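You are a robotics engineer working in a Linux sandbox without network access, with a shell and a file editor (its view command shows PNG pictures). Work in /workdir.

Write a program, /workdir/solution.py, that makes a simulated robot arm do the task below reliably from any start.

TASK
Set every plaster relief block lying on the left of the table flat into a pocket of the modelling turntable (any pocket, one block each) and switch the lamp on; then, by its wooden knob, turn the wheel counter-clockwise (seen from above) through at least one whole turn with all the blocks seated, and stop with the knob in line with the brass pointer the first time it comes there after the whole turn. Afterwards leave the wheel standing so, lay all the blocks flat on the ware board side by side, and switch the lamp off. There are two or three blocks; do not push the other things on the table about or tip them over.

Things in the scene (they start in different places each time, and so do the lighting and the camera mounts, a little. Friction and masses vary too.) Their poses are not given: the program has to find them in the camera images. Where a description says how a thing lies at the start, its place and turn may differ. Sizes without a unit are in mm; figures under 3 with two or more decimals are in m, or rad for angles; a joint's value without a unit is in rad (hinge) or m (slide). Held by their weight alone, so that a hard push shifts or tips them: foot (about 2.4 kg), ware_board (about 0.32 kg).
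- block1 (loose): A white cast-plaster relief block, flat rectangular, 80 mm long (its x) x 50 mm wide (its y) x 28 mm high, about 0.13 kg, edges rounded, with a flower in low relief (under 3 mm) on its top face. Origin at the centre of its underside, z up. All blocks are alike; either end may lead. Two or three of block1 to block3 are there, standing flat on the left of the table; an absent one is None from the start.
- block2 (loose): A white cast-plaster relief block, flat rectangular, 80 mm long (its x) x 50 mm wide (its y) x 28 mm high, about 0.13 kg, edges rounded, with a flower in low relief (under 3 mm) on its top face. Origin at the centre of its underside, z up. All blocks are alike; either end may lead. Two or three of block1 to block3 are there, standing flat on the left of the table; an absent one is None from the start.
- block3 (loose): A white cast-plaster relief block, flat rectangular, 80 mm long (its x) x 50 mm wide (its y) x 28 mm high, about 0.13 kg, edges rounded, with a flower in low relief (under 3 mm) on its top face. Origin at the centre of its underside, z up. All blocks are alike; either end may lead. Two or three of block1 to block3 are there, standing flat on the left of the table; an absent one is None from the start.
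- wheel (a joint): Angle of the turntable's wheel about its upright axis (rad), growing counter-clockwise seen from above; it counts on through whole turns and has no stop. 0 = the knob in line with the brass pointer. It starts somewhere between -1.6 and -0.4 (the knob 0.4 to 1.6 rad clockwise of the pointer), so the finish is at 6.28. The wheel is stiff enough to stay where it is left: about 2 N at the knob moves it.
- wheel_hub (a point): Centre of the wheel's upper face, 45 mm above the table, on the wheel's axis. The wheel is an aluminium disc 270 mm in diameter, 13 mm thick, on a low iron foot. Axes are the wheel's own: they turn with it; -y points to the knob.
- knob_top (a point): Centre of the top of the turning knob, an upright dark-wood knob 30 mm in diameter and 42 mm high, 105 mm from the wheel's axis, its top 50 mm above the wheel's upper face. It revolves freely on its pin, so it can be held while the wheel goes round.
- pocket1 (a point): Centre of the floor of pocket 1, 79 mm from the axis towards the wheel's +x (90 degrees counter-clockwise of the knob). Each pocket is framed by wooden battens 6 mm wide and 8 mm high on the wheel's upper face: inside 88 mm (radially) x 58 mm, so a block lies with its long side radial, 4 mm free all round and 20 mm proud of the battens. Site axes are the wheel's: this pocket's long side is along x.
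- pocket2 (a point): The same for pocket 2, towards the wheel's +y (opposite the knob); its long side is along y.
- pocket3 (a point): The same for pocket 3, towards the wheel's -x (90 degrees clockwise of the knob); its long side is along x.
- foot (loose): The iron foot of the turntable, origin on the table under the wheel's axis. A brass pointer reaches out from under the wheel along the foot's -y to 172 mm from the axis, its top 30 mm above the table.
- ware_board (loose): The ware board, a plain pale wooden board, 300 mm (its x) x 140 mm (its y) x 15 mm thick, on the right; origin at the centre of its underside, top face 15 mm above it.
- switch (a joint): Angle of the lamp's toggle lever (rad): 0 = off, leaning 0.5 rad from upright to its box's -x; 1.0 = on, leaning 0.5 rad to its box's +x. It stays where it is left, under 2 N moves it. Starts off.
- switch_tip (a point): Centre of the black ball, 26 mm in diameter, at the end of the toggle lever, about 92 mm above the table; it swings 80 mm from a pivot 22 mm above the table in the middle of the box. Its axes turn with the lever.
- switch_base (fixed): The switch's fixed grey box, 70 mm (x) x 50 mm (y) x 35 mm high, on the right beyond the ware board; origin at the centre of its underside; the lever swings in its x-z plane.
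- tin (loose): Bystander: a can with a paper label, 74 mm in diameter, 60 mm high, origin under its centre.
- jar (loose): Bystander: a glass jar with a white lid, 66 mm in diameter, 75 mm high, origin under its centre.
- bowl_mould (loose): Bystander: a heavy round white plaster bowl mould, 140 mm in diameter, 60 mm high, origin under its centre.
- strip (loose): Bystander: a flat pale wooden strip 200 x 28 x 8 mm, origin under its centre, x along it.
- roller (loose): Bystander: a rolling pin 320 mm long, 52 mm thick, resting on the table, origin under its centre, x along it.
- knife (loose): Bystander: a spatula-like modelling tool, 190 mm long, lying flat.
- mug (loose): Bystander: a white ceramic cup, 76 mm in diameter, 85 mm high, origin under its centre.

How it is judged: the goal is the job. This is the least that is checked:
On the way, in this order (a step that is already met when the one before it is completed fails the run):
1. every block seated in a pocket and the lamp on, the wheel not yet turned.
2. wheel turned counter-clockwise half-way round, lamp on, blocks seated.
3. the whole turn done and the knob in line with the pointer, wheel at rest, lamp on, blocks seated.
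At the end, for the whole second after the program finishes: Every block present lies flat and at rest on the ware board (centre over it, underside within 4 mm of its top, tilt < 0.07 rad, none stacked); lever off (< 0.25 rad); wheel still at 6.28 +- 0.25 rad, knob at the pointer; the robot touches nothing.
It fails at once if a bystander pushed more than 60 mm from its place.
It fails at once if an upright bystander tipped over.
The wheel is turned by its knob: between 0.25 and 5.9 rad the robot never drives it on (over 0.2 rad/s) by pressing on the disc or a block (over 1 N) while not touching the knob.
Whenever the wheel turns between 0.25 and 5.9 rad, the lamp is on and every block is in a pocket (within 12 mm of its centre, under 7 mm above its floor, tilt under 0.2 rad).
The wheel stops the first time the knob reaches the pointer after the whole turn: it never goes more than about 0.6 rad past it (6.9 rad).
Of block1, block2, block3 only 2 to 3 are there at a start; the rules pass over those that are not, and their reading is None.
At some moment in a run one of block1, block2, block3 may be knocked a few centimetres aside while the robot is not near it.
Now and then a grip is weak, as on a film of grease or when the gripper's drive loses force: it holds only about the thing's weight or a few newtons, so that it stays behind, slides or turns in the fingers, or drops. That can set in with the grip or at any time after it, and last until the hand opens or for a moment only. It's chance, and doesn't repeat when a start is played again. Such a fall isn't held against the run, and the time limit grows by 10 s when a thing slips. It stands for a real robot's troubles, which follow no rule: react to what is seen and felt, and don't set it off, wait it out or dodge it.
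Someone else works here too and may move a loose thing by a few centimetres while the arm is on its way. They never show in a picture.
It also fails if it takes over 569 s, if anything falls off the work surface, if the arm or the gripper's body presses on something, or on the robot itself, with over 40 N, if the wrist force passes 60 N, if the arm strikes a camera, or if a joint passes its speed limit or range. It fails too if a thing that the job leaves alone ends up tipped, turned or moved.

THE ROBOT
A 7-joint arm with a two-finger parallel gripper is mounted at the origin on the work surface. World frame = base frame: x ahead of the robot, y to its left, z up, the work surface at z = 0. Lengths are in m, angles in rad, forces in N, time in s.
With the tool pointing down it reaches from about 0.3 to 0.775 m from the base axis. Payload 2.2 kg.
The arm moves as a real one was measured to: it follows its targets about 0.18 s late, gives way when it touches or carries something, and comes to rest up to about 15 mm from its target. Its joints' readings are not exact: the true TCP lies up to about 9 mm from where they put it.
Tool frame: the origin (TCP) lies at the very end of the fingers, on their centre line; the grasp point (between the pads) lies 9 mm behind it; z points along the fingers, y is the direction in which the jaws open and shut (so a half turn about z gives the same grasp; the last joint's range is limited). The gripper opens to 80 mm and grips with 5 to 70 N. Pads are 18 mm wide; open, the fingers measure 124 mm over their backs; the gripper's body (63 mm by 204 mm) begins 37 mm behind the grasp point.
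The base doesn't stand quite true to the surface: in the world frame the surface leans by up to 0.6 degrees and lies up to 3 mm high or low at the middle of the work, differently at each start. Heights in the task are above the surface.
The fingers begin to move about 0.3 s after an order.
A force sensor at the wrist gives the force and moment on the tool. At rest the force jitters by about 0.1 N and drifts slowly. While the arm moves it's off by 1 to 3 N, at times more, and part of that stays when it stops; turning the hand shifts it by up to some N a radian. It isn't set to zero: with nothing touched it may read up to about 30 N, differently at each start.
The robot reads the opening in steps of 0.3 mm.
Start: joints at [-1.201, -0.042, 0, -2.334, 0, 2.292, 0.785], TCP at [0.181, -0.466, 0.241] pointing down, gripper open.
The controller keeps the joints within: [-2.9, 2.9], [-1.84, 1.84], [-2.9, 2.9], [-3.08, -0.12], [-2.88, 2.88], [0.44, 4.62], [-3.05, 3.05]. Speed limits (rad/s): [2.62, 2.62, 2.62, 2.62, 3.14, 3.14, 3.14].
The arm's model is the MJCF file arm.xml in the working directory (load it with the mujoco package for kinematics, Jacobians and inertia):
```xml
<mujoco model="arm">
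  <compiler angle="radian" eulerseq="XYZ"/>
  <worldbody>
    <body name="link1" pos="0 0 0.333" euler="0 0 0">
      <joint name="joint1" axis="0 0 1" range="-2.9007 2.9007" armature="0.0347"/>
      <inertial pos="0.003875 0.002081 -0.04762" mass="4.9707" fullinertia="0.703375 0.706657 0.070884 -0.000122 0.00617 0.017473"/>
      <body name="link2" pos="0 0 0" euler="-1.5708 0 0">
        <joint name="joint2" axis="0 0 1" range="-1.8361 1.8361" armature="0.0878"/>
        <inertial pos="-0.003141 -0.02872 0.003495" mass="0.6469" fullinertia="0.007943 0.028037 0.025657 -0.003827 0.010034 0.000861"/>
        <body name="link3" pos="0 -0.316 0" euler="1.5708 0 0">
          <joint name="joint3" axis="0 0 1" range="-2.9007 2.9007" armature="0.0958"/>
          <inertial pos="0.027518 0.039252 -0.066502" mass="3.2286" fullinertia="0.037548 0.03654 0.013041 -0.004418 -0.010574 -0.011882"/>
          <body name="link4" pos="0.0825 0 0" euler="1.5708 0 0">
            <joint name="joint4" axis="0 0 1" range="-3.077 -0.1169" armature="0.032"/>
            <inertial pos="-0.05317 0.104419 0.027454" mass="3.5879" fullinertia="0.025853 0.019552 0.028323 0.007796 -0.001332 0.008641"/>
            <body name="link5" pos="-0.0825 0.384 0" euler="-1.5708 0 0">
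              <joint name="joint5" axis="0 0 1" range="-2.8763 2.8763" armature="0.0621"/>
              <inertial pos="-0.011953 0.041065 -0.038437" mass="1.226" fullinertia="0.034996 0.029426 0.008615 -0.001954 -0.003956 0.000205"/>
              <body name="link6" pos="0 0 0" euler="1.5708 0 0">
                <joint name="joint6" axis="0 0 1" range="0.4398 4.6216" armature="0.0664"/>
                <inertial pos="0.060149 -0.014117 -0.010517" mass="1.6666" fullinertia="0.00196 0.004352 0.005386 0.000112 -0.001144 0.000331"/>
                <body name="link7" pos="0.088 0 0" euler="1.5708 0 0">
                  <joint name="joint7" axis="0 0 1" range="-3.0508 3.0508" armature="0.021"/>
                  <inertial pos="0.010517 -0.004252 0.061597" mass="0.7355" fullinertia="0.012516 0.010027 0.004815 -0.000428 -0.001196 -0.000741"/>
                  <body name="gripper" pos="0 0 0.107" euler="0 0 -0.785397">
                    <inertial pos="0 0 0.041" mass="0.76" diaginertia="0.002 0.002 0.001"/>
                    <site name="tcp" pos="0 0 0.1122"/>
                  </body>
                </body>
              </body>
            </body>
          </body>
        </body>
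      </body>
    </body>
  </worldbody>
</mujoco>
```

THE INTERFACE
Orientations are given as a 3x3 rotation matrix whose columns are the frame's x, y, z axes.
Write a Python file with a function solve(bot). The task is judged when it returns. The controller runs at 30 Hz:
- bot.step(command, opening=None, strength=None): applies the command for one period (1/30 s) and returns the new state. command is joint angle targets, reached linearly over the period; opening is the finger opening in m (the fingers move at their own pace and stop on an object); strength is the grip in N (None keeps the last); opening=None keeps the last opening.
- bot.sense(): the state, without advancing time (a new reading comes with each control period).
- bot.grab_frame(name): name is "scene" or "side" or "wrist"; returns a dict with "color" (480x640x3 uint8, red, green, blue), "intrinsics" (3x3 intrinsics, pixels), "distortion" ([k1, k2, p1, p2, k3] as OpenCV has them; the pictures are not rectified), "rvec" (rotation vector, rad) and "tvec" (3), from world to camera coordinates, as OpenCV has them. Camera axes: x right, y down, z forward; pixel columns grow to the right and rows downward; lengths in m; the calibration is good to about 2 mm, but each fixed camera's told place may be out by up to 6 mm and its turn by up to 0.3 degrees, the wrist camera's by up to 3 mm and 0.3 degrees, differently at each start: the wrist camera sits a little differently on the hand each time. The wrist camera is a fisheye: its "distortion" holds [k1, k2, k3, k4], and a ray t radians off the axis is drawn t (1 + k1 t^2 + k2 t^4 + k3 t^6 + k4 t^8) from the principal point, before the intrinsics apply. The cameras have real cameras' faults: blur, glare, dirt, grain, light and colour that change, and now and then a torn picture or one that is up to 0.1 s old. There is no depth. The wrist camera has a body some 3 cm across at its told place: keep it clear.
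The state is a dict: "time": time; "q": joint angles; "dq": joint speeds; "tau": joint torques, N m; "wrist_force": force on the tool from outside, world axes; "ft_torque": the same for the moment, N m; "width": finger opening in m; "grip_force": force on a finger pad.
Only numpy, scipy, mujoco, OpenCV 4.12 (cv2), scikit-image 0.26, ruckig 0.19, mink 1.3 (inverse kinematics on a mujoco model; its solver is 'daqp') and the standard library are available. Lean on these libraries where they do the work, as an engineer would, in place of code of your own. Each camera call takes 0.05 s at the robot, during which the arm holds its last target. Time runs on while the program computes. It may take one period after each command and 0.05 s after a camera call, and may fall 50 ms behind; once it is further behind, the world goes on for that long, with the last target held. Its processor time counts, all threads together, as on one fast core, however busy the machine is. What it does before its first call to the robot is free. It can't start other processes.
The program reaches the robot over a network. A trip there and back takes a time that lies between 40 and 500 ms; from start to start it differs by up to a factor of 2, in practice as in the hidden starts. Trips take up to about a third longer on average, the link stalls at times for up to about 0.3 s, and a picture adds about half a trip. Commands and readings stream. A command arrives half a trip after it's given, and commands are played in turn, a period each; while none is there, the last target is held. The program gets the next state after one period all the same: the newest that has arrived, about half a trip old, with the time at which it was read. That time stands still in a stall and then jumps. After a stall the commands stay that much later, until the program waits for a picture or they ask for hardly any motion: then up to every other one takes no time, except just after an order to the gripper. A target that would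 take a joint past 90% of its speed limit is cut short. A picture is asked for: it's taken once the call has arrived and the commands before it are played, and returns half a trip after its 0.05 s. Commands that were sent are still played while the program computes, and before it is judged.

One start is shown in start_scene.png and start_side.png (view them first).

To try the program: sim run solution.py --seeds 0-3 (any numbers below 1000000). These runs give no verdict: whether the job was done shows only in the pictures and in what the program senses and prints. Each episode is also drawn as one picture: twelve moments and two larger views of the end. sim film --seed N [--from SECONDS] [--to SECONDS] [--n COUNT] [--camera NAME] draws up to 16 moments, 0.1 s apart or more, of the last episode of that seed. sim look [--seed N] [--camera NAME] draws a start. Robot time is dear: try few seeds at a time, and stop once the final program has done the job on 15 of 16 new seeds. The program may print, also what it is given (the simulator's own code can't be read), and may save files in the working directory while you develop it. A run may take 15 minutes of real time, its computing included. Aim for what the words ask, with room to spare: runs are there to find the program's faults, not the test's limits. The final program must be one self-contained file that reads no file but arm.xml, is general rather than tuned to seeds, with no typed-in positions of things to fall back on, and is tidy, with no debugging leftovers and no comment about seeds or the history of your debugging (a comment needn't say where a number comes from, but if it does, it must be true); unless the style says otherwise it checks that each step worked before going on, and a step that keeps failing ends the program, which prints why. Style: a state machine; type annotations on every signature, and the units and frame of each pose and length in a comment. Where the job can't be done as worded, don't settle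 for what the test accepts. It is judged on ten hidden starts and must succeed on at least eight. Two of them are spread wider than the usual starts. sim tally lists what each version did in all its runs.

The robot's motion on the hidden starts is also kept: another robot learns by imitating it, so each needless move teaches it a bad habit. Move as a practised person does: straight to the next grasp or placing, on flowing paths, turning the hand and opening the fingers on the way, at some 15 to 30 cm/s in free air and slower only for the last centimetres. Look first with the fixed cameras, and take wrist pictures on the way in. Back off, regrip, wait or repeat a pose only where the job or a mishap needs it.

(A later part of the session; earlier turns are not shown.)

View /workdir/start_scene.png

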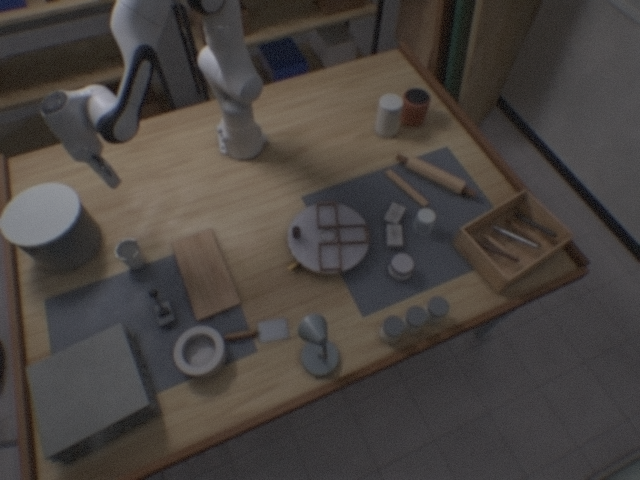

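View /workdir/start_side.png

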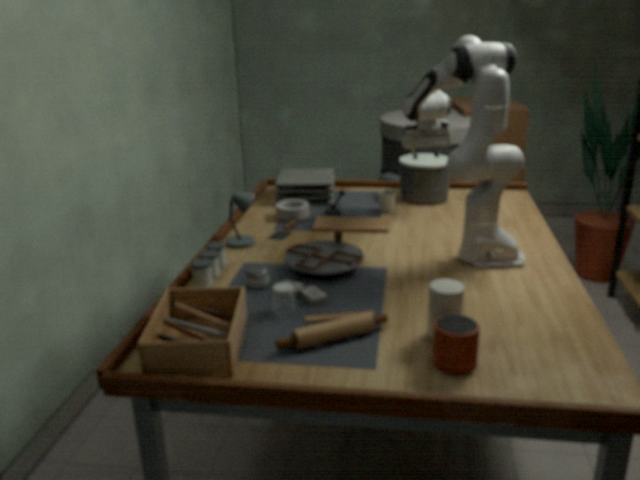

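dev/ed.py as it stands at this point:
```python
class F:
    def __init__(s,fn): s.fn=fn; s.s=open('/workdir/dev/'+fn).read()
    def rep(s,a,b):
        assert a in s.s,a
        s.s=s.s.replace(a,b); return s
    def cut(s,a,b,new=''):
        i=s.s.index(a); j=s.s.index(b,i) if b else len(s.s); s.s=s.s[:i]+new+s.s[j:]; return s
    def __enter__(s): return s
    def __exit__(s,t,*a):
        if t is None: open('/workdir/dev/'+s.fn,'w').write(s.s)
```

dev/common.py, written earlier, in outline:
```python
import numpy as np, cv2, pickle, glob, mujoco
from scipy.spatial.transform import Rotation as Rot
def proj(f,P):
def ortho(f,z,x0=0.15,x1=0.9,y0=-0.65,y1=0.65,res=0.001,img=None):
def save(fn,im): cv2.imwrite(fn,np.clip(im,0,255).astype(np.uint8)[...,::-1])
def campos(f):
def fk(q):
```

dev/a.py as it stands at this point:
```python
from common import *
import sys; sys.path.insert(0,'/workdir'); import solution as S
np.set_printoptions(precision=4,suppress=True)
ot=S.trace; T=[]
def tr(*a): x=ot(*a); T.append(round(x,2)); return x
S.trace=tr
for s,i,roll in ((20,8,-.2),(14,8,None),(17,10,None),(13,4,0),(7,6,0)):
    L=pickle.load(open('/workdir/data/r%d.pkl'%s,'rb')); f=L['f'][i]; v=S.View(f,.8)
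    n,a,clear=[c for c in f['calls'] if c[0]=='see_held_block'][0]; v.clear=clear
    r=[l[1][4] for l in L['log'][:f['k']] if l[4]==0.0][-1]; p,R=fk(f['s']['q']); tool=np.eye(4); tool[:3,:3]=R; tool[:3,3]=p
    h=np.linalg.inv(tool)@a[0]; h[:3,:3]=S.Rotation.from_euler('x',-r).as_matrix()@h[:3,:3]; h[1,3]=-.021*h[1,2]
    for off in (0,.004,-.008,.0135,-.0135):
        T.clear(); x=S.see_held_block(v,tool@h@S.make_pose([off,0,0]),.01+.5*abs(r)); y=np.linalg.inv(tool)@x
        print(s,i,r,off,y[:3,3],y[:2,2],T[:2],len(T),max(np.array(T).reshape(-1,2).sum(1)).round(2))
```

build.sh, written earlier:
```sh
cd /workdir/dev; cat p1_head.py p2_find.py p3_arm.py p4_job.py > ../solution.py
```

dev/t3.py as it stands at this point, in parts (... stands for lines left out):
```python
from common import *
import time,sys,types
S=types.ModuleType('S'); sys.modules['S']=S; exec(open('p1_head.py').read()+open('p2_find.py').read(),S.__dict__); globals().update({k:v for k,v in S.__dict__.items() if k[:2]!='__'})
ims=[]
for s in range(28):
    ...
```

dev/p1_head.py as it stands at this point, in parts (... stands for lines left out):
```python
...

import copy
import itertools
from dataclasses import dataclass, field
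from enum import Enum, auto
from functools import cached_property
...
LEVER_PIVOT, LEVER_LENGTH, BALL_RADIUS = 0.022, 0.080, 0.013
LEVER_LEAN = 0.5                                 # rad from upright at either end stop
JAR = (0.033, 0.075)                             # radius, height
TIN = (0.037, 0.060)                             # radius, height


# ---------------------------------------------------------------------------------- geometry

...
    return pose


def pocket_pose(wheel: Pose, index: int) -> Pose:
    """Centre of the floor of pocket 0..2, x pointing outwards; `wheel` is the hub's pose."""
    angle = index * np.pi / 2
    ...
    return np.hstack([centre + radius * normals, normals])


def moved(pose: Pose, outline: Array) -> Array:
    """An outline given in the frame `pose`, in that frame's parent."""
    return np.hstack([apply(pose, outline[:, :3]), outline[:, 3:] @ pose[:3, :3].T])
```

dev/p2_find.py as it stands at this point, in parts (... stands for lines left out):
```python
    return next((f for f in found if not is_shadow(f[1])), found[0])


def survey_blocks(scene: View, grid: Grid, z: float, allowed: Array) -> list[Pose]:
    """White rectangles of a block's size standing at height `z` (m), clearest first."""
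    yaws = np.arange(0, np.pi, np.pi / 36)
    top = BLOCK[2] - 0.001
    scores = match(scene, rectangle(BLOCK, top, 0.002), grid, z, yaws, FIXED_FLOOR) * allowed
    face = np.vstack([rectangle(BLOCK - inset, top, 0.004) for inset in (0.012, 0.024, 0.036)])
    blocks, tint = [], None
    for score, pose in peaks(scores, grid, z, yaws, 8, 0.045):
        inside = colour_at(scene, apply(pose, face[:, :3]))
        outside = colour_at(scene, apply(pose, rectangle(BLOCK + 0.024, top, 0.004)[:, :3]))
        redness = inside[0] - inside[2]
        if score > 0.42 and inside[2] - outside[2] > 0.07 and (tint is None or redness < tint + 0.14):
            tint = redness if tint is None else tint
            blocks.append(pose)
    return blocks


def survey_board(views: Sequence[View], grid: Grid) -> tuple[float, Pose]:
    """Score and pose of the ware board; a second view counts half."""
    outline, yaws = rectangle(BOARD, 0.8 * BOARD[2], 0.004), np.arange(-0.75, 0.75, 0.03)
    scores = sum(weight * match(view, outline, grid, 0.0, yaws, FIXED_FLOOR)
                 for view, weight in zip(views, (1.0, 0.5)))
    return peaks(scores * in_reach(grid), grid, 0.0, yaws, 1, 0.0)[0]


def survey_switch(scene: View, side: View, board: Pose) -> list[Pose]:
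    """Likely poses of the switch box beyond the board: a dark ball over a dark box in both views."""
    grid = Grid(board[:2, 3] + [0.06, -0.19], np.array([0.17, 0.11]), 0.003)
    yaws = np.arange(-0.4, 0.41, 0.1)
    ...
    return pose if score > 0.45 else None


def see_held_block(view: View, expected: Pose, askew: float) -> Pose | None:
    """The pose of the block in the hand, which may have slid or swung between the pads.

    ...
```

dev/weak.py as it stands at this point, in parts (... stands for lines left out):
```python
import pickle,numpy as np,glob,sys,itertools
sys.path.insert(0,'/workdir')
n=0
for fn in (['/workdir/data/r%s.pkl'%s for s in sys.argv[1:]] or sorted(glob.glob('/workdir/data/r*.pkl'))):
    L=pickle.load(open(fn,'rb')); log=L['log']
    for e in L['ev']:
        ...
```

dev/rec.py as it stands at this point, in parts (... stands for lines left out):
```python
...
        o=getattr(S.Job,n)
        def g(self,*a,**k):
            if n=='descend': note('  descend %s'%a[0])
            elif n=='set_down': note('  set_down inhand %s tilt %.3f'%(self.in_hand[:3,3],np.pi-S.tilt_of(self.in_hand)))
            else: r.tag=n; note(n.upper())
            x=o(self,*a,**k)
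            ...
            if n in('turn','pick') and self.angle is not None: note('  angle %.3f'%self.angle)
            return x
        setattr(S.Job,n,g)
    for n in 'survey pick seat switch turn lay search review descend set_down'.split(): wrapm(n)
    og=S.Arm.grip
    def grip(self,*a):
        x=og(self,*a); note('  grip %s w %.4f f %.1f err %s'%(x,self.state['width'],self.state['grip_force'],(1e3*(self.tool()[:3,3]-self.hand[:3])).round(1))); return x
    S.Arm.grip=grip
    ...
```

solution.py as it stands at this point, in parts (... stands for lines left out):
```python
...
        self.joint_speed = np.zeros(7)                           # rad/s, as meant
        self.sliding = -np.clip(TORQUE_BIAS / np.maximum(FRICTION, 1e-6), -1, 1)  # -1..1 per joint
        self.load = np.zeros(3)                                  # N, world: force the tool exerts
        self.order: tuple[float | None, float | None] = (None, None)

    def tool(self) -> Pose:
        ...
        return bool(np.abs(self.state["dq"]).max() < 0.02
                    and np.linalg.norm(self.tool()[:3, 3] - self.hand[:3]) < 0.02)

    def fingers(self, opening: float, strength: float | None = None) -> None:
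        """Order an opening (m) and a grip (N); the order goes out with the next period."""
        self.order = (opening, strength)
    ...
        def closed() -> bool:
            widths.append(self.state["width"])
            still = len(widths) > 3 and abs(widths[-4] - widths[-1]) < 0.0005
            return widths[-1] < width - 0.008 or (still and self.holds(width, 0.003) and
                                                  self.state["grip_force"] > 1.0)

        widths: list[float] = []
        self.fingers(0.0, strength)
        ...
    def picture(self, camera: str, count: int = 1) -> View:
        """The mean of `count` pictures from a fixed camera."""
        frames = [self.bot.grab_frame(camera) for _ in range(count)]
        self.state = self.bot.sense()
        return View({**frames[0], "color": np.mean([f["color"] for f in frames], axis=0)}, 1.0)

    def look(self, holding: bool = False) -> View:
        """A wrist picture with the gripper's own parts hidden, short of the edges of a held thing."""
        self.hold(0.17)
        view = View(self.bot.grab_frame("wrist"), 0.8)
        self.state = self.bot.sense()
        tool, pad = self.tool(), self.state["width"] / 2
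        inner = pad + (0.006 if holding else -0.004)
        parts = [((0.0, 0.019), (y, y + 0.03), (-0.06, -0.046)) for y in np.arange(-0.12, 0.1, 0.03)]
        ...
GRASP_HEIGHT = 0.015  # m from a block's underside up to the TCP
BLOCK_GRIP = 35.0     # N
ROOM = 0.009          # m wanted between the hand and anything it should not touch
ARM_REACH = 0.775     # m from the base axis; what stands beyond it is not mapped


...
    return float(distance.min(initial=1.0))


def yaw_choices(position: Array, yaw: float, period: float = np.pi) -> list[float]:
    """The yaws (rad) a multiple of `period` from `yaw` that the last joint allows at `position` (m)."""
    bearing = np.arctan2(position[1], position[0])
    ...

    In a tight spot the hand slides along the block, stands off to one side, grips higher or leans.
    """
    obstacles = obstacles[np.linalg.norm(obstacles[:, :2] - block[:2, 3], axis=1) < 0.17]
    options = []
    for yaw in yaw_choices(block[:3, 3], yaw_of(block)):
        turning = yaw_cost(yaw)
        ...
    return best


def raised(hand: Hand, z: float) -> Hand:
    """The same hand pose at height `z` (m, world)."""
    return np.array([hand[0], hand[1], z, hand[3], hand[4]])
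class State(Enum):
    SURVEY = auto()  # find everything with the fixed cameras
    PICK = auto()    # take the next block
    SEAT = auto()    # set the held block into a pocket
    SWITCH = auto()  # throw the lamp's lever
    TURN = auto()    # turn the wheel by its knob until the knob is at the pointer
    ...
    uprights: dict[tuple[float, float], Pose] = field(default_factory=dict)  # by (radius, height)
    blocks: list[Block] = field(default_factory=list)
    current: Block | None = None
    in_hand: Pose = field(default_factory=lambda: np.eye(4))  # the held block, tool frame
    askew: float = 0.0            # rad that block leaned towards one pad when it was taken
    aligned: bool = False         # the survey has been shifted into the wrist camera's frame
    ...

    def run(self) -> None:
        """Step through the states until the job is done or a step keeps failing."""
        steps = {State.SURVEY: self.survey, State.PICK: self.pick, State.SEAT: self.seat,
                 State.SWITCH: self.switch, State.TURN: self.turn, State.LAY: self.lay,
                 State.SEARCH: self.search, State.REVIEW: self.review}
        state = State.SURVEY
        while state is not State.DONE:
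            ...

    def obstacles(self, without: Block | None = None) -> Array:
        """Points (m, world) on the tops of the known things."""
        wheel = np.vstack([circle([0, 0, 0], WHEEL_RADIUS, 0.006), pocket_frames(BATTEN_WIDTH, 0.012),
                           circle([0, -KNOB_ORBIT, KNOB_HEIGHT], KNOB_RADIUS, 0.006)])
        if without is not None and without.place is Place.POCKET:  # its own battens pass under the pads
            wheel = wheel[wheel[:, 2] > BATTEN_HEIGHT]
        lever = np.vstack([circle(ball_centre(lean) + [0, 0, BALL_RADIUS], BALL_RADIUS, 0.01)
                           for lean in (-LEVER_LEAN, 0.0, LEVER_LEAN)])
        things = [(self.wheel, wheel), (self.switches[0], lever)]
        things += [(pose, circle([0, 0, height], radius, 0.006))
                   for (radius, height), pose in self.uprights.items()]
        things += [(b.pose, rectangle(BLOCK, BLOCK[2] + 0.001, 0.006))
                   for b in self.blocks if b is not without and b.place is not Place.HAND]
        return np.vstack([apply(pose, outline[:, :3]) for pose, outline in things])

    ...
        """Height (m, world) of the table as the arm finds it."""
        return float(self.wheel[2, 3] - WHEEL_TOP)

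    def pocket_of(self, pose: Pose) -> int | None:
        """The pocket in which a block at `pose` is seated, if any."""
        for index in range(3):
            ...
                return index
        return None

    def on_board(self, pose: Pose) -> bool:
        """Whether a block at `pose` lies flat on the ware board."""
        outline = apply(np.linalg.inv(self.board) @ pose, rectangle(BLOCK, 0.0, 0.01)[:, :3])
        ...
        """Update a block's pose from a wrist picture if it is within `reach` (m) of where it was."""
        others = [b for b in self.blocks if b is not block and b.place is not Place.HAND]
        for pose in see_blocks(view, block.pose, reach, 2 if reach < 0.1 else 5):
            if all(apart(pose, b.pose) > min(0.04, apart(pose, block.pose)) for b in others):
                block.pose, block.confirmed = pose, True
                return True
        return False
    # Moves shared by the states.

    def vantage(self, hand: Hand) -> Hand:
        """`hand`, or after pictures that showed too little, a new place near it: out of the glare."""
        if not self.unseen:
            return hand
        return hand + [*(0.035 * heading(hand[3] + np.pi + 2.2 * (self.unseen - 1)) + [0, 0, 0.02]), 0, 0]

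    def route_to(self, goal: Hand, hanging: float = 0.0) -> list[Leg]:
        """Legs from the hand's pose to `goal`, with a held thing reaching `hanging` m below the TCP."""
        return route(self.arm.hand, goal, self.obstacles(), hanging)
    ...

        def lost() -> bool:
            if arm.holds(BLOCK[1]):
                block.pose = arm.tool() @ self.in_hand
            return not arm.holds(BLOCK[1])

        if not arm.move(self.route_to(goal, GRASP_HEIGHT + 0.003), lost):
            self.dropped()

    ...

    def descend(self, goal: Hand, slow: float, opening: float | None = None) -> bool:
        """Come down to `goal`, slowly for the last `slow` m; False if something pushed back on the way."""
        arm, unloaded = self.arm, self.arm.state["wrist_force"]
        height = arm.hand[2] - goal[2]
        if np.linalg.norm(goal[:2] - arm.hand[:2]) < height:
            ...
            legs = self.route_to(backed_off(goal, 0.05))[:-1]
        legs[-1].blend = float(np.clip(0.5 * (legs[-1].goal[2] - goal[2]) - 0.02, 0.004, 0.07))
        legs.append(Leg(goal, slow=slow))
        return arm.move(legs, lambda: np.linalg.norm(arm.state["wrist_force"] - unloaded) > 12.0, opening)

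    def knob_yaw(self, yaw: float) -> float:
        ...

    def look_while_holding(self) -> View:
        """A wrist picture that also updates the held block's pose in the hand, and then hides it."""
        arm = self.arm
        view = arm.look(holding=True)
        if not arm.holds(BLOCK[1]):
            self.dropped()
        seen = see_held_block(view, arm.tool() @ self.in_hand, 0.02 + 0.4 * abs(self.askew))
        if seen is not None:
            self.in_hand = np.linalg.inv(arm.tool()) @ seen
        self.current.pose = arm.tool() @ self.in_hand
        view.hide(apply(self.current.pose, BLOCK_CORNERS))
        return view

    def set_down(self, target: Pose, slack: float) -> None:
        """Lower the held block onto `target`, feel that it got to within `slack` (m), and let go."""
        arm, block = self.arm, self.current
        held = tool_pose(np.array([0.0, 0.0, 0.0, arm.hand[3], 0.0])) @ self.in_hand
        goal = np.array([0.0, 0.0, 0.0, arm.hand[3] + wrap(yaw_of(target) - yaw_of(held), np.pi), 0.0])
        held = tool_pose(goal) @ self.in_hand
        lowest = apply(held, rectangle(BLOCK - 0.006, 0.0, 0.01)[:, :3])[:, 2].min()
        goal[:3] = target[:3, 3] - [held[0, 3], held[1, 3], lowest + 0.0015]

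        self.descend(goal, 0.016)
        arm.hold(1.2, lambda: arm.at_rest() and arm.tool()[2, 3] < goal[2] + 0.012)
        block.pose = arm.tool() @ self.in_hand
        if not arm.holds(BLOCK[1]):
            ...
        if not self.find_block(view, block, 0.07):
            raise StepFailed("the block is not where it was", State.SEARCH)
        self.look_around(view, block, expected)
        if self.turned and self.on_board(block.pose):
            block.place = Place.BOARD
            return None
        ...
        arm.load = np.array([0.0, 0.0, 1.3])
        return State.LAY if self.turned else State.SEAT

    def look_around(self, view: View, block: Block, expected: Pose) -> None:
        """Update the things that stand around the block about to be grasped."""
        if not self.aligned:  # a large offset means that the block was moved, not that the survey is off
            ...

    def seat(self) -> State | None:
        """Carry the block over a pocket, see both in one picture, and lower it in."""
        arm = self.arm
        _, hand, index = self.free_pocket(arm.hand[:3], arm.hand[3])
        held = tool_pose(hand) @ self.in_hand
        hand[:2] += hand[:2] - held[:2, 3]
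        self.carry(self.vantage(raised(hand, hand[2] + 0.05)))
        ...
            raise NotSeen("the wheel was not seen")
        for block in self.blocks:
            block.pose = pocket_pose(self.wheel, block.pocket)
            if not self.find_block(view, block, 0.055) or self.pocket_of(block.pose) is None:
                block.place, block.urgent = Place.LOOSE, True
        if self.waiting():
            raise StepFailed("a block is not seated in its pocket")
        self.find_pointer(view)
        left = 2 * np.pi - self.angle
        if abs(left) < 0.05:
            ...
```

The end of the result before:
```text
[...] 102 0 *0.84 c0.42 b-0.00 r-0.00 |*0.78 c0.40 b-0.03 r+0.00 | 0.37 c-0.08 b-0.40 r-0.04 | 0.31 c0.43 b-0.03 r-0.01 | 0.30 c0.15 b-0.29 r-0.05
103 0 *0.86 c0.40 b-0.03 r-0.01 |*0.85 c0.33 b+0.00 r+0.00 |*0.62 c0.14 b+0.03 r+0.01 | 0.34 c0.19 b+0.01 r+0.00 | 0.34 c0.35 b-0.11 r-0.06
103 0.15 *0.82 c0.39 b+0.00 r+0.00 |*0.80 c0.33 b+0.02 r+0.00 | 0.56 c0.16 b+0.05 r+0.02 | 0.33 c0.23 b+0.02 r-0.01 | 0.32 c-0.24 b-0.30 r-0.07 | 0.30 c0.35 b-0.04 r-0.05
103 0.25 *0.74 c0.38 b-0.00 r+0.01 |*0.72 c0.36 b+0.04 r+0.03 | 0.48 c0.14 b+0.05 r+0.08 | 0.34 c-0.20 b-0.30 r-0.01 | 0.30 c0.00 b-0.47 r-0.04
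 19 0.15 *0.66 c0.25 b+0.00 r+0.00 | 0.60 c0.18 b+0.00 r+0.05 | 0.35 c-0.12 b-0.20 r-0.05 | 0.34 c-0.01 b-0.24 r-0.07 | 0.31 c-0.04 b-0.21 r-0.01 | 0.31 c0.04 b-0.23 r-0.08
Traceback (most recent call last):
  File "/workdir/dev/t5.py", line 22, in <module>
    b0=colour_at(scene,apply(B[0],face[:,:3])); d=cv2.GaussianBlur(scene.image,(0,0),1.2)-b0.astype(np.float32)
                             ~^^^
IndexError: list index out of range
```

```bash
cd /workdir/dev; cat > e2.py <<'EOF'
from ed import F
with F('p1_head.py') as f:
    f.rep('from dataclasses import dataclass, field','from dataclasses import dataclass, field, replace')
    f.rep('''TIN = (0.037, 0.060)                             # radius, height
''','''TIN = (0.037, 0.060)                             # radius, height
PADS = np.array([0.0, 0.0, -0.006])              # tool frame: where the pads press on a block
''')
    f.rep('''def pocket_pose(''','''def at_height(block: Pose, z: float, eye: Array) -> Pose:
    """A block slid along the line of sight from `eye` (m, world) until it stands at height `z` (m)."""
    sight = apply(block, np.array([0.0, 0.0, BLOCK[2]])) - eye
    return make_pose(sight * (z - block[2, 3]) / sight[2]) @ block


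@dataclass
class Hold:
    """How a block sits between the pads, which keep it square to the hand."""
    grip: Array   # m, block frame: the point between the pads
    swing: float  # rad about the jaws' axis, positive with the camera's end down
    lean: float   # rad towards one pad

    @classmethod
    def of(cls, held: Pose) -> Hold:
        """The hold of a block at `held` (tool frame)."""
        held = held @ make_pose(np.zeros(3), 0.0 if held[0, 0] > 0 else np.pi)
        return cls(apply(np.linalg.inv(held), PADS), np.arcsin(held[2, 0]), np.arcsin(held[1, 2]))

    @property
    def pose(self) -> Pose:
        """The block's pose in the tool frame."""
        pose = make_pose(PADS)
        pose[:3, :3] = Rotation.from_euler("YX", [-self.swing, np.pi + self.lean]).as_matrix()
        return pose @ make_pose(-self.grip)


def pocket_pose(''')
    f.rep('''def moved(''','''def disc(centre: Sequence[float], radius: float) -> Array:
    """Circles that cover a level disc (m) too closely for a finger to fit between them."""
    return np.vstack([circle(centre, r, 0.006 if r == radius else 0.012)
                      for r in np.arange(radius, 0.002, -0.012)])


def moved(''')
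with F('p2_find.py') as f:
    f.cut('def survey_blocks(','def survey_board(','''def survey_blocks(scene: View, grid: Grid, z: float, allowed: Array) -> list[Pose]:
    """White rectangles of a block's size standing at height `z` (m), clearest first.

    The clearest one shows the plaster's colour, which brings out those lying on pale wood.
    """
    yaws, top = np.arange(0, np.pi, np.pi / 36), BLOCK[2] - 0.001
    outline, around = rectangle(BLOCK, top, 0.002), rectangle(BLOCK + 0.024, top, 0.004)
    face = np.vstack([rectangle(BLOCK - inset, top, 0.004) for inset in (0.012, 0.024, 0.036)])

    def white_ones(scores: Array, least: float) -> list[tuple[Array, Pose]]:
        found = [(colour_at(scene, apply(pose, face[:, :3])), pose)
                 for score, pose in peaks(scores * allowed, grid, z, yaws, 8, 0.045) if score > least]
        return [(colour, pose) for colour, pose in found
                if colour[2] - colour_at(scene, apply(pose, around[:, :3]))[2] > 0.08]

    by_edges = match(scene, outline, grid, z, yaws, FIXED_FLOOR)
    if not (found := white_ones(by_edges, 0.3)):
        return []
    plaster = found[0][0]
    red, green, blue = np.moveaxis(cv2.GaussianBlur(scene.image, (0, 0), 1.2) - plaster, 2, 0)
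    likeness = -np.hypot(np.clip((red - blue) / 0.25, -1, 1), np.minimum(green, 0) / 0.5)
    by_colour = match(scene, outline, grid, z, yaws, 0.05, likeness)
    return [pose for colour, pose in white_ones((by_edges + by_colour) / 2, 0.47)
            if -0.07 < (colour - plaster) @ [1, 0, -1] < 0.1]


''')
    f.cut('def see_held_block(',None,'''def see_held_block(view: View, tool: Pose, expected: Hold) -> Hold | None:
    """How the block sits in the hand: it may have slid, swung or straightened between the pads."""
    relief, grid, yaws = flower(0.002), Grid(np.zeros(2), np.array([0.024, 0.004]), 0.0008), np.zeros(1)
    outline = np.vstack([relief, rectangle(BLOCK - 0.001, BLOCK[2], 0.002),
                         line((BLOCK[0] / 2, -0.022, 0.0), (BLOCK[0] / 2, 0.022, 0.0), 0.001)])
    leans = (expected.lean, 0.0) if abs(expected.lean) > 0.05 else (expected.lean,)
    best = 0.7, None
    for swing in (0.0, -0.2, 0.2, -0.4, 0.4, -0.6, 0.6):
        spread = (0.002, 0.002, 0.004, 0.02 + 0.3 * abs(expected.lean), 0.1 if swing else 0.04, 0.01)
        for lean in leans:
            frame = tool @ Hold(expected.grip, expected.swing + swing, lean).pose
            scores = match(view.in_frame(frame), outline, grid, 0.0, yaws, 0.004)
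            for _, slid in peaks(scores, grid, 0.0, yaws, 3, 0.005):
                pose = fit(view, block_features, frame @ slid, spread, (10, 6, 4), 0.006).pose
                silhouette = block_silhouette(apply(np.linalg.inv(pose), view.eye))
                likeness = trace(view, relief, pose) + trace(view, silhouette, pose)
                likeness -= 0.2 * abs(swing) + 6.0 * abs(slid[0, 3])
                if likeness > best[0]:
                    best = likeness, Hold.of(np.linalg.inv(tool) @ pose)
        if best[0] > 1.05:
            break
    return best[1]
''')
EOF
python e2.py; sh build.sh; cat > t6.py <<'EOF'
from common import *
import sys,time; sys.path.insert(0,'/workdir'); import solution as S
np.set_printoptions(precision=1,suppress=True)
for fn in sorted(glob.glob('/workdir/data/r*.pkl')):
    L=pickle.load(open(fn,'rb'))
    for i,f in enumerate(L['f']):
        for n,a,clear in f['calls']:
            if n=='see_held_block':
                p,R=fk(f['s']['q']); T=np.eye(4); T[:3,:3]=R; T[:3,3]=p
                h=a[1] if isinstance(a[-1],S.Hold) else S.Hold.of(np.linalg.inv(T)@a[0]); v=S.View(f,.8); v.clear=clear; t=time.time(); x=S.see_held_block(v,T,h)
                print(fn[-8:],i,1e3*h.grip,'%.2f %.2f'%(h.swing,h.lean),'->',x and '%s %.2f %.2f'%(1e3*x.grip,x.swing,x.lean),'%.2fs'%(time.time()-t))
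EOF
python t6.py
```

```text
r100.pkl 4 [ 0.1  0.  19.9] 0.00 -0.00 -> [-0.  -0.9 19.7] -0.04 0.00 0.07s
r100.pkl 7 [-22.1   0.2  22.6] 0.01 0.10 -> [-23.8  -1.1  23.9] 0.24 0.09 0.33s
r101.pkl 4 [ 1.1  0.  22.3] 0.00 0.00 -> [ 0.8 -0.4 23. ] -0.00 -0.01 0.06s
r101.pkl 6 [-7.8  0.  18.7] 0.00 -0.00 -> [-9.5 -0.5 19.7] 0.01 -0.01 0.06s
r102.pkl 4 [ 0.4 -0.  18.9] -0.00 0.00 -> [ 4.8 -2.3 18.9] -0.02 0.01 0.06s
r102.pkl 6 [ 1.5 -0.  19.9] 0.00 0.00 -> [ 2.6 -1.1 19.6] -0.02 -0.00 0.06s
r103.pkl 4 [-0.1 -0.  19.1] -0.00 0.00 -> [ 1.7  1.  19.5] -0.02 0.01 0.06s
r103.pkl 6 [-0.1 -0.  19.5] -0.00 0.00 -> [ 1.5  0.8 19.8] -0.02 0.01 0.05s
r103.pkl 8 [-1.1  0.  20.1] 0.00 -0.00 -> [-3.5  1.  19.4] -0.00 -0.02 0.06s
r103.pkl 13 [ 0.2  0.  19.4] 0.00 -0.00 -> [-1.3  0.8 19.5] 0.02 0.00 0.06s
r103.pkl 15 [ 0.6  0.  19.2] -0.00 -0.00 -> [-0.1  0.8 21. ] 0.00 -0.02 0.06s
r103.pkl 17 [ 0.2  0.  18.1] 0.00 -0.00 -> [-1.   0.7 18.9] 0.02 -0.01 0.06s
/r13.pkl 4 [-0.2 -0.  22.8] -0.01 0.00 -> [ 0.4  0.9 23.3] -0.00 0.01 0.06s
/r13.pkl 6 [-0.2  0.1 21.6] 0.00 -0.00 -> [ 0.4  1.  23.4] 0.00 0.00 0.06s
/r13.pkl 7 [ 0.2  1.  23.4] 0.01 -0.00 -> [ 0.4  1.  23.3] -0.00 0.01 0.06s
/r13.pkl 9 [ 0.4  0.  17.5] -0.00 -0.00 -> [ 1.9  1.  17.6] 0.00 0.01 0.06s
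/r13.pkl 11 [ 1.  -0.  19.8] -0.01 0.00 -> [ 1.1  0.9 19.1] -0.06 -0.00 0.06s
/r13.pkl 13 [ 0.5  0.7 18.1] -0.01 0.00 -> [ 1.2  1.  19.2] -0.05 -0.01 0.06s
/r13.pkl 18 [ 0.3  0.  18.8] 0.01 -0.00 -> [-0.1  1.1 21.4] 0.12 -0.01 0.17s
/r13.pkl 25 [ 1.  -0.  22.6] -0.01 -0.00 -> [ 0.5  0.9 22.2] -0.03 -0.00 0.06s
/r13.pkl 27 [ 0.1  0.  20. ] 0.03 -0.00 -> [-2.6  1.  16.5] -0.02 0.00 0.06s
/r13.pkl 29 [ 0.2 -0.  18.8] -0.01 -0.00 -> [-1.2  0.9 18.7] -0.01 0.00 0.06s
/r14.pkl 4 [ 1.4 -0.  22.3] -0.03 -0.00 -> [ 3.   0.4 23.1] -0.05 -0.01 0.06s
/r14.pkl 6 [ 1.6  0.  19.5] -0.03 0.00 -> [ 2.8 -0.1 23.3] -0.02 0.00 0.13s
/r14.pkl 8 [-0.7 -0.  24.3] 0.01 0.00 -> [ 0.   2.2 25.8] 0.13 0.01 0.30s
/r14.pkl 13 [ 1.  0. 21.] -0.03 0.00 -> [ 2.4  0.4 23.2] -0.03 -0.01 0.05s
/r14.pkl 15 [ 1.1  0.  19.9] -0.01 0.00 -> [ 0.2 -0.  21.1] 0.01 -0.01 0.05s
/r14.pkl 17 [ 1.3  0.  19.8] -0.03 0.00 -> [ 2.4  0.1 21. ] -0.02 -0.00 0.05s
/r17.pkl 4 [ 1.2 -0.  19.3] -0.02 -0.00 -> [ 1.8 -0.8 19.8] -0.07 -0.00 0.05s
/r17.pkl 6 [ 1.4  0.  19.5] -0.03 -0.00 -> [ 1.4 -1.4 18.6] -0.05 0.00 0.05s
/r17.pkl 10 [ 0.1 -0.  24. ] 0.01 -0.00 -> [ 2.8  1.6 23.3] 0.32 -0.00 0.29s
/r17.pkl 16 [ 1.   0.  20.2] -0.02 0.00 -> [ 2.8 -0.9 20.7] -0.04 0.00 0.05s
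/r17.pkl 18 [ 0.9  0.  19.2] -0.00 0.00 -> [ 1.9 -0.8 19.3] 0.00 0.01 0.06s
/r17.pkl 20 [ 0.7 -0.  19.1] -0.00 0.00 -> [ 2.7 -0.7 19.1] -0.04 0.00 0.05s
/r20.pkl 4 [-0.4 -0.  19.3] 0.00 0.00 -> [ 2.2 -0.2 20.1] -0.03 0.03 0.05s
/r20.pkl 6 [23.8  0.  21.8] 0.00 0.00 -> [23.4  0.4 21.7] 0.01 0.02 0.05s
/r20.pkl 8 [ 2.2  0.9 25.6] 0.00 0.20 -> [ 3.8  0.6 24.4] -0.02 0.19 0.10s
/r20.pkl 13 [ 0.6 -0.  20.5] -0.00 0.00 -> [ 3.1  0.1 21.5] -0.03 -0.01 0.05s
/r20.pkl 15 [-1.1 -0.  19.2] 0.00 0.00 -> [ 0.2 -0.  19.6] -0.01 0.02 0.05s
/r20.pkl 17 [ 0.5 -0.  19.2] -0.00 0.00 -> [ 1.7  0.1 19.2] -0.02 -0.01 0.05s
/r26.pkl 4 [-0.  -0.  18.8] -0.02 -0.00 -> [ 0.5 -0.9 19.8] -0.01 0.02 0.05s
/r26.pkl 6 [ 1.5 -0.  19.4] -0.01 0.00 -> [ 2.4 -1.  20.2] -0.01 -0.00 0.05s
/r26.pkl 11 [ 0.1  0.  20.1] -0.00 0.00 -> [-1.7 -0.7 21.3] 0.00 0.00 0.05s
/r26.pkl 13 [ 0.8  0.  19.9] -0.00 0.00 -> [ 0.3 -1.1 21.3] -0.06 -0.00 0.05s
a/r5.pkl 4 [ 7.9 -0.  19.2] -0.00 0.00 -> [ 9.3  0.4 19.6] -0.05 0.00 0.05s
a/r5.pkl 6 [-22.9  -0.   19.1] -0.00 0.00 -> [-21.7   0.6  20.5] -0.03 0.01 0.06s
a/r5.pkl 9 [-14.1  -0.2  18.6] 0.00 0.10 -> [-14.3   0.2  18.2] -0.01 0.05 0.09s
a/r5.pkl 14 [ 0.1  0.  18.4] 0.00 -0.00 -> [-0.8  0.4 18.5] -0.00 -0.00 0.05s
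a/r5.pkl 16 [ 0.6 -0.  19. ] 0.00 0.00 -> [ 0.4  0.4 18.4] -0.04 -0.00 0.05s
a/r5.pkl 18 [-0.1  0.  19.3] 0.00 -0.00 -> [ 0.5  0.  20.1] -0.00 -0.00 0.05s
a/r7.pkl 4 [ 0.6 -0.  19.9] 0.00 0.00 -> [ 0.4 -1.3 21.4] 0.00 -0.01 0.06s
a/r7.pkl 6 [-22.8   0.   18.4] -0.00 -0.00 -> [-21.   -1.   19.9] -0.04 -0.00 0.06s
a/r7.pkl 11 [-0.8  0.  18.7] 0.00 -0.00 -> [-4.9 -1.5 19.1] 0.02 -0.02 0.06s
a/r7.pkl 13 [ 0.1  0.  18.5] 0.00 -0.00 -> [-2.  -1.5 18.9] 0.01 -0.01 0.06s
a/r9.pkl 4 [ 0.6 -0.  23.2] 0.00 -0.00 -> [ 1.2  0.6 22.2] -0.01 -0.01 0.06s
a/r9.pkl 6 [ 0.7 -0.  19.8] -0.00 0.00 -> [ 2.6  0.9 19.3] -0.03 0.00 0.06s
a/r9.pkl 8 [-6.7 -0.1 21.3] 0.00 -0.20 -> [-5.2  0.1 20.3] -0.04 -0.12 0.12s
a/r9.pkl 13 [ 1.2  0.  19.2] 0.00 -0.00 -> [ 0.2  0.7 18. ] -0.02 -0.00 0.06s
a/r9.pkl 15 [ 0.5  0.  20.1] 0.00 -0.00 -> [ 1.5  0.6 19.7] -0.03 -0.01 0.06s
a/r9.pkl 17 [-7.3  0.  18.9] 0.00 -0.00 -> [-6.2  0.6 22.4] 0.01 0.00 0.06s
```

```bash
cd /workdir/dev; cat > e3.py <<'EOF'
from ed import F
with F('p1_head.py') as f:
    f.rep('from dataclasses import dataclass, field, replace','from dataclasses import dataclass, field')
with F('p3_arm.py') as f:
    f.rep('''        self.order: tuple''','''        self.free_force = self.state["wrist_force"]              # N, world: reading when untouched
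        self.order: tuple''')
    f.rep('''    def fingers(self,''','''    def pushed(self) -> bool:
        """Whether the wrist feels far more force than it did at the last wrist picture."""
        return bool(np.linalg.norm(self.state["wrist_force"] - self.free_force) > 12.0)

    def fingers(self,''')
    f.rep('''            return widths[-1] < width - 0.008 or (still and self.holds(width, 0.003) and
                                                  self.state["grip_force"] > 1.0)
''','''            pressing = still and self.holds(width, 0.003) and self.state["grip_force"] > 1.0
            return pressing or widths[-1] < width - 0.008 or (widths[-1] > width + 0.006 and self.pushed())
''')
    f.rep('''        self.state = self.bot.sense()
        tool, pad''','''        self.state = self.bot.sense()
        self.free_force = self.state["wrist_force"]
        tool, pad''')
    f.rep('''def yaw_choices(''','''def clearance(block: Pose, obstacles: Array) -> float:
    """Least distance (m) from a block's sides to the things beside it; negative where they overlap."""
    local = apply(np.linalg.inv(block), obstacles)
    outside = np.abs(local[local[:, 2] > 0.012, :2]) - BLOCK[:2] / 2
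    distance = np.linalg.norm(np.maximum(outside, 0), axis=1) + np.minimum(outside.max(axis=1), 0)
    return float(distance.min(initial=1.0))


def beside(block: Pose, obstacles: Array, distance: float) -> Array:
    """The obstacle points within `distance` (m) of a block that are high enough to meet the hand."""
    near = np.linalg.norm(obstacles[:, :2] - block[:2, 3], axis=1) < distance
    return obstacles[near & (obstacles[:, 2] > block[2, 3] + GRASP_HEIGHT - ROOM)]


def yaw_choices(''')
    f.rep('''    obstacles = obstacles[np.linalg.norm(obstacles[:, :2] - block[:2, 3], axis=1) < 0.17]
    options = []''','''    obstacles, options = beside(block, obstacles, 0.15), []''')
    f.rep('''def raised(''','''def plan_push(block: Pose, obstacles: Array, yaw: float, towards: Pose) -> tuple[Hand, Hand] | None:
    """Start and end of a push with shut fingers that slides a hemmed-in block to where it can be grasped.

    Little turning from `yaw` (rad) and a push in the direction of `towards` are preferred.
    """
    def graspable(pose: Pose) -> bool:
        return clearance(pose, obstacles) > ROOM and any(
            room_around(np.array([*pose[:2, 3], pose[2, 3] + GRASP_HEIGHT, y, roll]), 0.068, obstacles) > ROOM
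            for y in yaw_choices(pose[:3, 3], yaw_of(pose)) for roll in (0.0, 0.2, -0.2))

    obstacles, options = beside(block, obstacles, 0.25), []
    least = min(clearance(block, obstacles), 0.002) - 0.003
    for side in range(4):
        course = yaw_of(block) + side * np.pi / 2
        track = (make_pose(block[:3, 3] + d * heading(course), yaw_of(block)) for d in np.arange(0.01, 0.11, 0.01))
        free = itertools.takewhile(lambda pose: clearance(pose, obstacles) > least, track)
        if (after := next(filter(graspable, free), None)) is None:
            continue
        for y, aside, roll in itertools.product(yaw_choices(block[:3, 3], course, np.pi / 2),
                                                (0.0, 0.008, -0.008), (0.0, 0.2, -0.2)):
            behind = apply(make_pose(np.zeros(3), course),
                           np.array([-BLOCK[side % 2] / 2 - 0.01, aside, GRASP_HEIGHT]))
            start = np.array([*(block[:3, 3] + behind - 0.012 * heading(course)), y, roll])
            end = np.array([*(after[:3, 3] + behind + 0.005 * heading(course)), y, roll])
            room = min(room_around(hand, 0.0, obstacles) for hand in np.linspace(start, end, 5))
            cost = (0.3 * abs(y - yaw) + 40 * abs(aside) + 7 * abs(roll) + 350 * max(0.0, ROOM - room)
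                    + 60 * max(overreach(start), overreach(end)) + 10 * (apart(block, after) + apart(after, towards)))
            if room > TIGHT:
                options.append((cost, (start, end)))
    return min(options, key=lambda option: option[0], default=(0.0, None))[1]


def raised(''')
    f.rep('''ARM_REACH =''','''TIGHT = 0.003         # m; with less room than this the hand may well touch
ARM_REACH =''')
with F('p4_job.py') as f:
    f.rep('''    SEAT = auto() ''','''    PUSH = auto()    # slide a hemmed-in block to where the fingers fit round it
    SEAT = auto() ''')
    f.rep('''State.PICK: self.pick, State.SEAT: self.seat,
                 State.SWITCH: self.switch, State.TURN: self.turn, State.LAY: self.lay,
                 State.SEARCH: self.search, State.REVIEW: self.review}''','''State.PICK: self.pick, State.PUSH: self.push,
                 State.SEAT: self.seat, State.SWITCH: self.switch, State.TURN: self.turn,
                 State.LAY: self.lay, State.SEARCH: self.search, State.REVIEW: self.review}''')
    f.cut('    in_hand: Pose =','    aligned:','''    hold: Hold | None = None      # of the current block, once it is in the hand
    stroke: tuple[Hand, Hand] | None = None  # start and end of the push that is to free it
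''')
    f.rep('''np.vstack([circle([0, 0, 0], WHEEL_RADIUS, 0.006), pocket_frames(BATTEN_WIDTH, 0.012),
                           circle([0, -KNOB_ORBIT, KNOB_HEIGHT], KNOB_RADIUS, 0.006)])''','''np.vstack([disc([0, 0, 0], WHEEL_RADIUS), pocket_frames(BATTEN_WIDTH, 0.012),
                           disc([0, -KNOB_ORBIT, KNOB_HEIGHT], KNOB_RADIUS)])''')
    f.rep('''        things += [(pose, circle([0, 0, height], radius, 0.006))
                   for (radius, height), pose in self.uprights.items()]
        things += [(b.pose, rectangle(BLOCK, BLOCK[2] + 0.001, 0.006))
                   for b in self.blocks if b is not without and b.place is not Place.HAND]''','''        top = np.vstack([rectangle(BLOCK - inset, BLOCK[2] + 0.001, 0.006) for inset in (0.0, 0.024, 0.046)])
        things += [(pose, disc([0, 0, height], radius)) for (radius, height), pose in self.uprights.items()]
        things += [(b.pose, top) for b in self.blocks if b is not without and b.place is not Place.HAND]''')
    f.cut('    def pocket_of(','    def on_board(','''    def note_pocket(self, block: Block, eye: Array) -> None:
        """Tell whether a block just seen from `eye` (m, world) is seated, and in which pocket.

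        One picture gives a block's distance poorly, so its place is judged at the pockets' height.
        """
        pose = at_height(block.pose, self.wheel[2, 3], eye)
        block.place, block.pocket = Place.LOOSE, None
        for index in range(3):
            inside = np.linalg.inv(pocket_pose(self.wheel, index)) @ pose
            if (np.abs(inside[:2, 3]).max() < 0.0065 and abs(wrap(yaw_of(inside), np.pi)) < 0.13
                    and tilt_of(inside) < 0.07 and abs(block.pose[2, 3] - pose[2, 3]) < 0.025):
                block.pose, block.place, block.pocket, block.urgent = pose, Place.POCKET, index, False

''')
    f.rep('''            if all(apart(pose, b.pose) > min(0.04, apart(pose, block.pose)) for b in others):
''','''            def off(known: Block) -> float:
                return apart(at_height(pose, known.pose[2, 3], view.eye), known.pose)

            if all(off(other) > min(0.04, off(block)) for other in others):
''')
    f.cut('        if not self.unseen:\n','    def route_to','''        hand = hand.copy()
        if self.unseen:
            hand[:3] += 0.035 * heading(hand[3] + np.pi + 2.2 * (self.unseen - 1)) + [0, 0, 0.02]
        hand[:2] *= min(1.0, ARM_REACH / np.linalg.norm(hand[:2]))
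        return hand

''')
    f.rep('out of the glare."""','out of the glare."""')
    f.rep('''                block.pose = arm.tool() @ self.in_hand
            return not''','''                block.pose = arm.tool() @ self.hold.pose
            return not''')
    f.rep('''        if not arm.move(self.route_to(goal, GRASP_HEIGHT + 0.003), lost):''','''        hanging = GRASP_HEIGHT + 0.003 + 0.6 * abs(self.hold.grip[0])  # held near an end it may droop
        if not arm.move(self.route_to(goal, hanging), lost):''')
    f.rep('arm, unloaded = self.arm, self.arm.state["wrist_force"]','arm = self.arm')
    f.rep('lambda: np.linalg.norm(arm.state["wrist_force"] - unloaded) > 12.0','arm.pushed')
    f.cut('        seen = see_held_block(','        view.hide(apply(self.current','''        self.hold = see_held_block(view, arm.tool(), self.hold) or self.hold
        self.current.pose = arm.tool() @ self.hold.pose
''')
    f.cut('        held = tool_pose(np.array([0.0, 0.0, 0.0, arm.hand[3]','        self.descend(goal, 0.016)','''        goal = np.array([0.0, 0.0, 0.0, arm.hand[3] + wrap(yaw_of(target) - arm.hand[3], np.pi), 0.0])
        held, swing = tool_pose(goal) @ self.hold.pose, self.hold.swing
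        lowest = apply(held, rectangle(BLOCK - 0.006, 0.0, 0.01)[:, :3])[:, 2].min()
        goal[:3] = target[:3, 3] - [held[0, 3], held[1, 3], lowest + 0.0015]
        goal[:3] += np.sign(swing) * (1 - np.cos(swing)) * BLOCK[0] / 2 * heading(goal[3])  # it tips flat

''')
    f.rep('block.pose = arm.tool() @ self.in_hand','block.pose = arm.tool() @ self.hold.pose')
    f.rep('held = tool_pose(hand) @ self.in_hand','held = tool_pose(hand) @ self.hold.pose')
    f.cut('        if self.turned and self.on_board(block.pose):','    def look_around','''        self.note_pocket(block, view.eye)
        if self.turned and self.on_board(block.pose):
            block.place = Place.BOARD
        if block not in self.waiting():
            return None

        grasp = self.grasp_for(block)
        on_table = block.pose[2, 3] < self.table_z() + 0.015
        if grasp.room < TIGHT and on_table:
            self.stroke = plan_push(block.pose, self.obstacles(block), arm.hand[3], self.wheel)
            if self.stroke is not None:
                raise StepFailed("there is no room for the fingers round the block", State.PUSH)
        if not self.descend(grasp.hand, 0.018 if grasp.room > TIGHT else 0.06, grasp.opening):
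            raise StepFailed("the hand met something on its way down")
        if not arm.grip(BLOCK_GRIP, BLOCK[1]):
            arm.release(grasp.opening)
            raise StepFailed("the fingers missed the block")
        flat = make_pose(block.pose[:3, 3], yaw_of(block.pose))
        self.hold = Hold.of(np.linalg.inv(arm.tool()) @ (flat if tilt_of(block.pose) < 0.07 else block.pose))
        self.hold.grip[1] = 0.0  # the pads centre the block
        block.place, arm.load = Place.HAND, np.array([0.0, 0.0, 1.3])
        if on_table:
            self.draw_from_under_wheel(block.pose)
        return State.LAY if self.turned else State.SEAT

    def draw_from_under_wheel(self, block: Pose) -> None:
        """Slide the gripped block outwards if part of it lies under the wheel's rim."""
        spokes = apply(block, rectangle(BLOCK, 0.0, 0.004)[:, :3])[:, :2] - self.wheel[:2, 3]
        inmost = min(spokes, key=np.linalg.norm)
        if np.linalg.norm(inmost) < WHEEL_RADIUS + 0.002:
            outwards = inmost * ((WHEEL_RADIUS + 0.012) / np.linalg.norm(inmost) - 1)
            self.arm.move([Leg(self.arm.hand + [*outwards, 0, 0, 0], slow=0.05)])

    def push(self) -> State | None:
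        """Set the shut fingers down behind the hemmed-in block and push it clear."""
        start, end = self.stroke
        self.arm.fingers(0.0, 10.0)
        self.travel(backed_off(start, 0.07), 0.0)
        self.arm.hold(2.0, lambda: self.arm.holds(0.0))
        if not self.descend(start, 0.05):
            raise StepFailed("the hand met something behind the block")
        self.current.pose = make_pose(end[:3] - start[:3]) @ self.current.pose
        if not self.arm.move([Leg(end, slow=0.15)], self.arm.pushed):
            raise StepFailed("the block would not slide")
        return State.PICK

''')
    f.rep('''            if not self.find_block(view, block, 0.055) or self.pocket_of(block.pose) is None:
                block.place, block.urgent = Place.LOOSE, True
        if self.waiting():''','''            block.place, block.urgent = Place.LOOSE, True
            if self.find_block(view, block, 0.055):
                self.note_pocket(block, view.eye)
        if self.waiting():''')
with F('rec.py') as f:
    f.rep("note('  set_down inhand %s tilt %.3f'%(self.in_hand[:3,3],np.pi-S.tilt_of(self.in_hand)))","note('  set_down %s'%self.hold)")
    f.rep("'survey pick seat","'survey pick push seat")
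    f.rep("    og=S.Arm.grip\n","""    opg=S.plan_grasp
    def pg(*a):
        x=opg(*a)
        if x.room<0.0085: note('  tight room %.4f %s'%(x.room,x.hand))
        return x
    S.plan_grasp=pg
    og=S.Arm.grip
""")
EOF
python e3.py; sh build.sh; grep -n "in_hand\|askew\|pocket_of" ../solution.py; python - <<'EOF'
import sys,time; sys.path.insert(0,'/workdir'); import solution as S, numpy as np
np.set_printoptions(precision=3,suppress=True)
J=S.Job(None); J.wheel=S.make_pose([.606,.073,.049],-.77); J.switches=[S.make_pose([.5,-.4,0])]
for name,size,pos,b in [('tin',S.TIN,[.7596,.2446,.004],S.make_pose([.6975,.2509,.004],1.366)),('jar',S.JAR,[.56,.36,.004],S.make_pose([.56,.30,.004],0.0)),('jar end',S.JAR,[.5,.40,.004],S.make_pose([.5,.325,.004],1.57)),('under tang',S.JAR,[.6,.5,.004],S.make_pose([.606,.215,.004],0.0)),('under rad',S.JAR,[.6,.5,.004],S.make_pose([.606,.228,.004],1.57))]:
    J.uprights={size:S.make_pose(pos)}; o=J.obstacles(); t=time.time(); g=S.plan_grasp(b,o,lambda y:0.3*abs(y-1)); t1=time.time()
    print(name,g,S.plan_push(b,o,1.0,J.wheel),'%.2f %.2f'%(t1-t,time.time()-t1))
EOF
```

```text
tin Grasp(hand=array([0.698, 0.251, 0.019, 1.366, 0.   ]), opening=0.068, room=-0.008124369378632137, cost=np.float64(10.32348463801861)) None 0.08 0.05
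jar Grasp(hand=array([0.56 , 0.3  , 0.022, 0.   , 0.1  ]), opening=0.068, room=-0.008519460598432995, cost=np.float64(7.371811209451549)) (array([0.498, 0.292, 0.019, 1.571, 0.   ]), array([0.595, 0.292, 0.019, 1.571, 0.   ])) 0.14 0.07
jar end Grasp(hand=array([0.5  , 0.325, 0.019, 1.57 , 0.   ]), opening=0.068, room=0.010532036483666157, cost=np.float64(0.17099999999999996)) (array([0.453, 0.325, 0.019, 1.57 , 0.   ]), array([0.52 , 0.325, 0.019, 1.57 , 0.   ])) 0.00 0.07
under tang Grasp(hand=array([0.606, 0.215, 0.022, 0.   , 0.   ]), opening=0.068, room=-0.007106100745854263, cost=np.float64(6.177135261048992)) None 0.15 0.04
under rad Grasp(hand=array([0.606, 0.228, 0.019, 1.57 , 0.   ]), opening=0.068, room=0.010031924458873001, cost=np.float64(0.17099999999999996)) None 0.00 0.04
```

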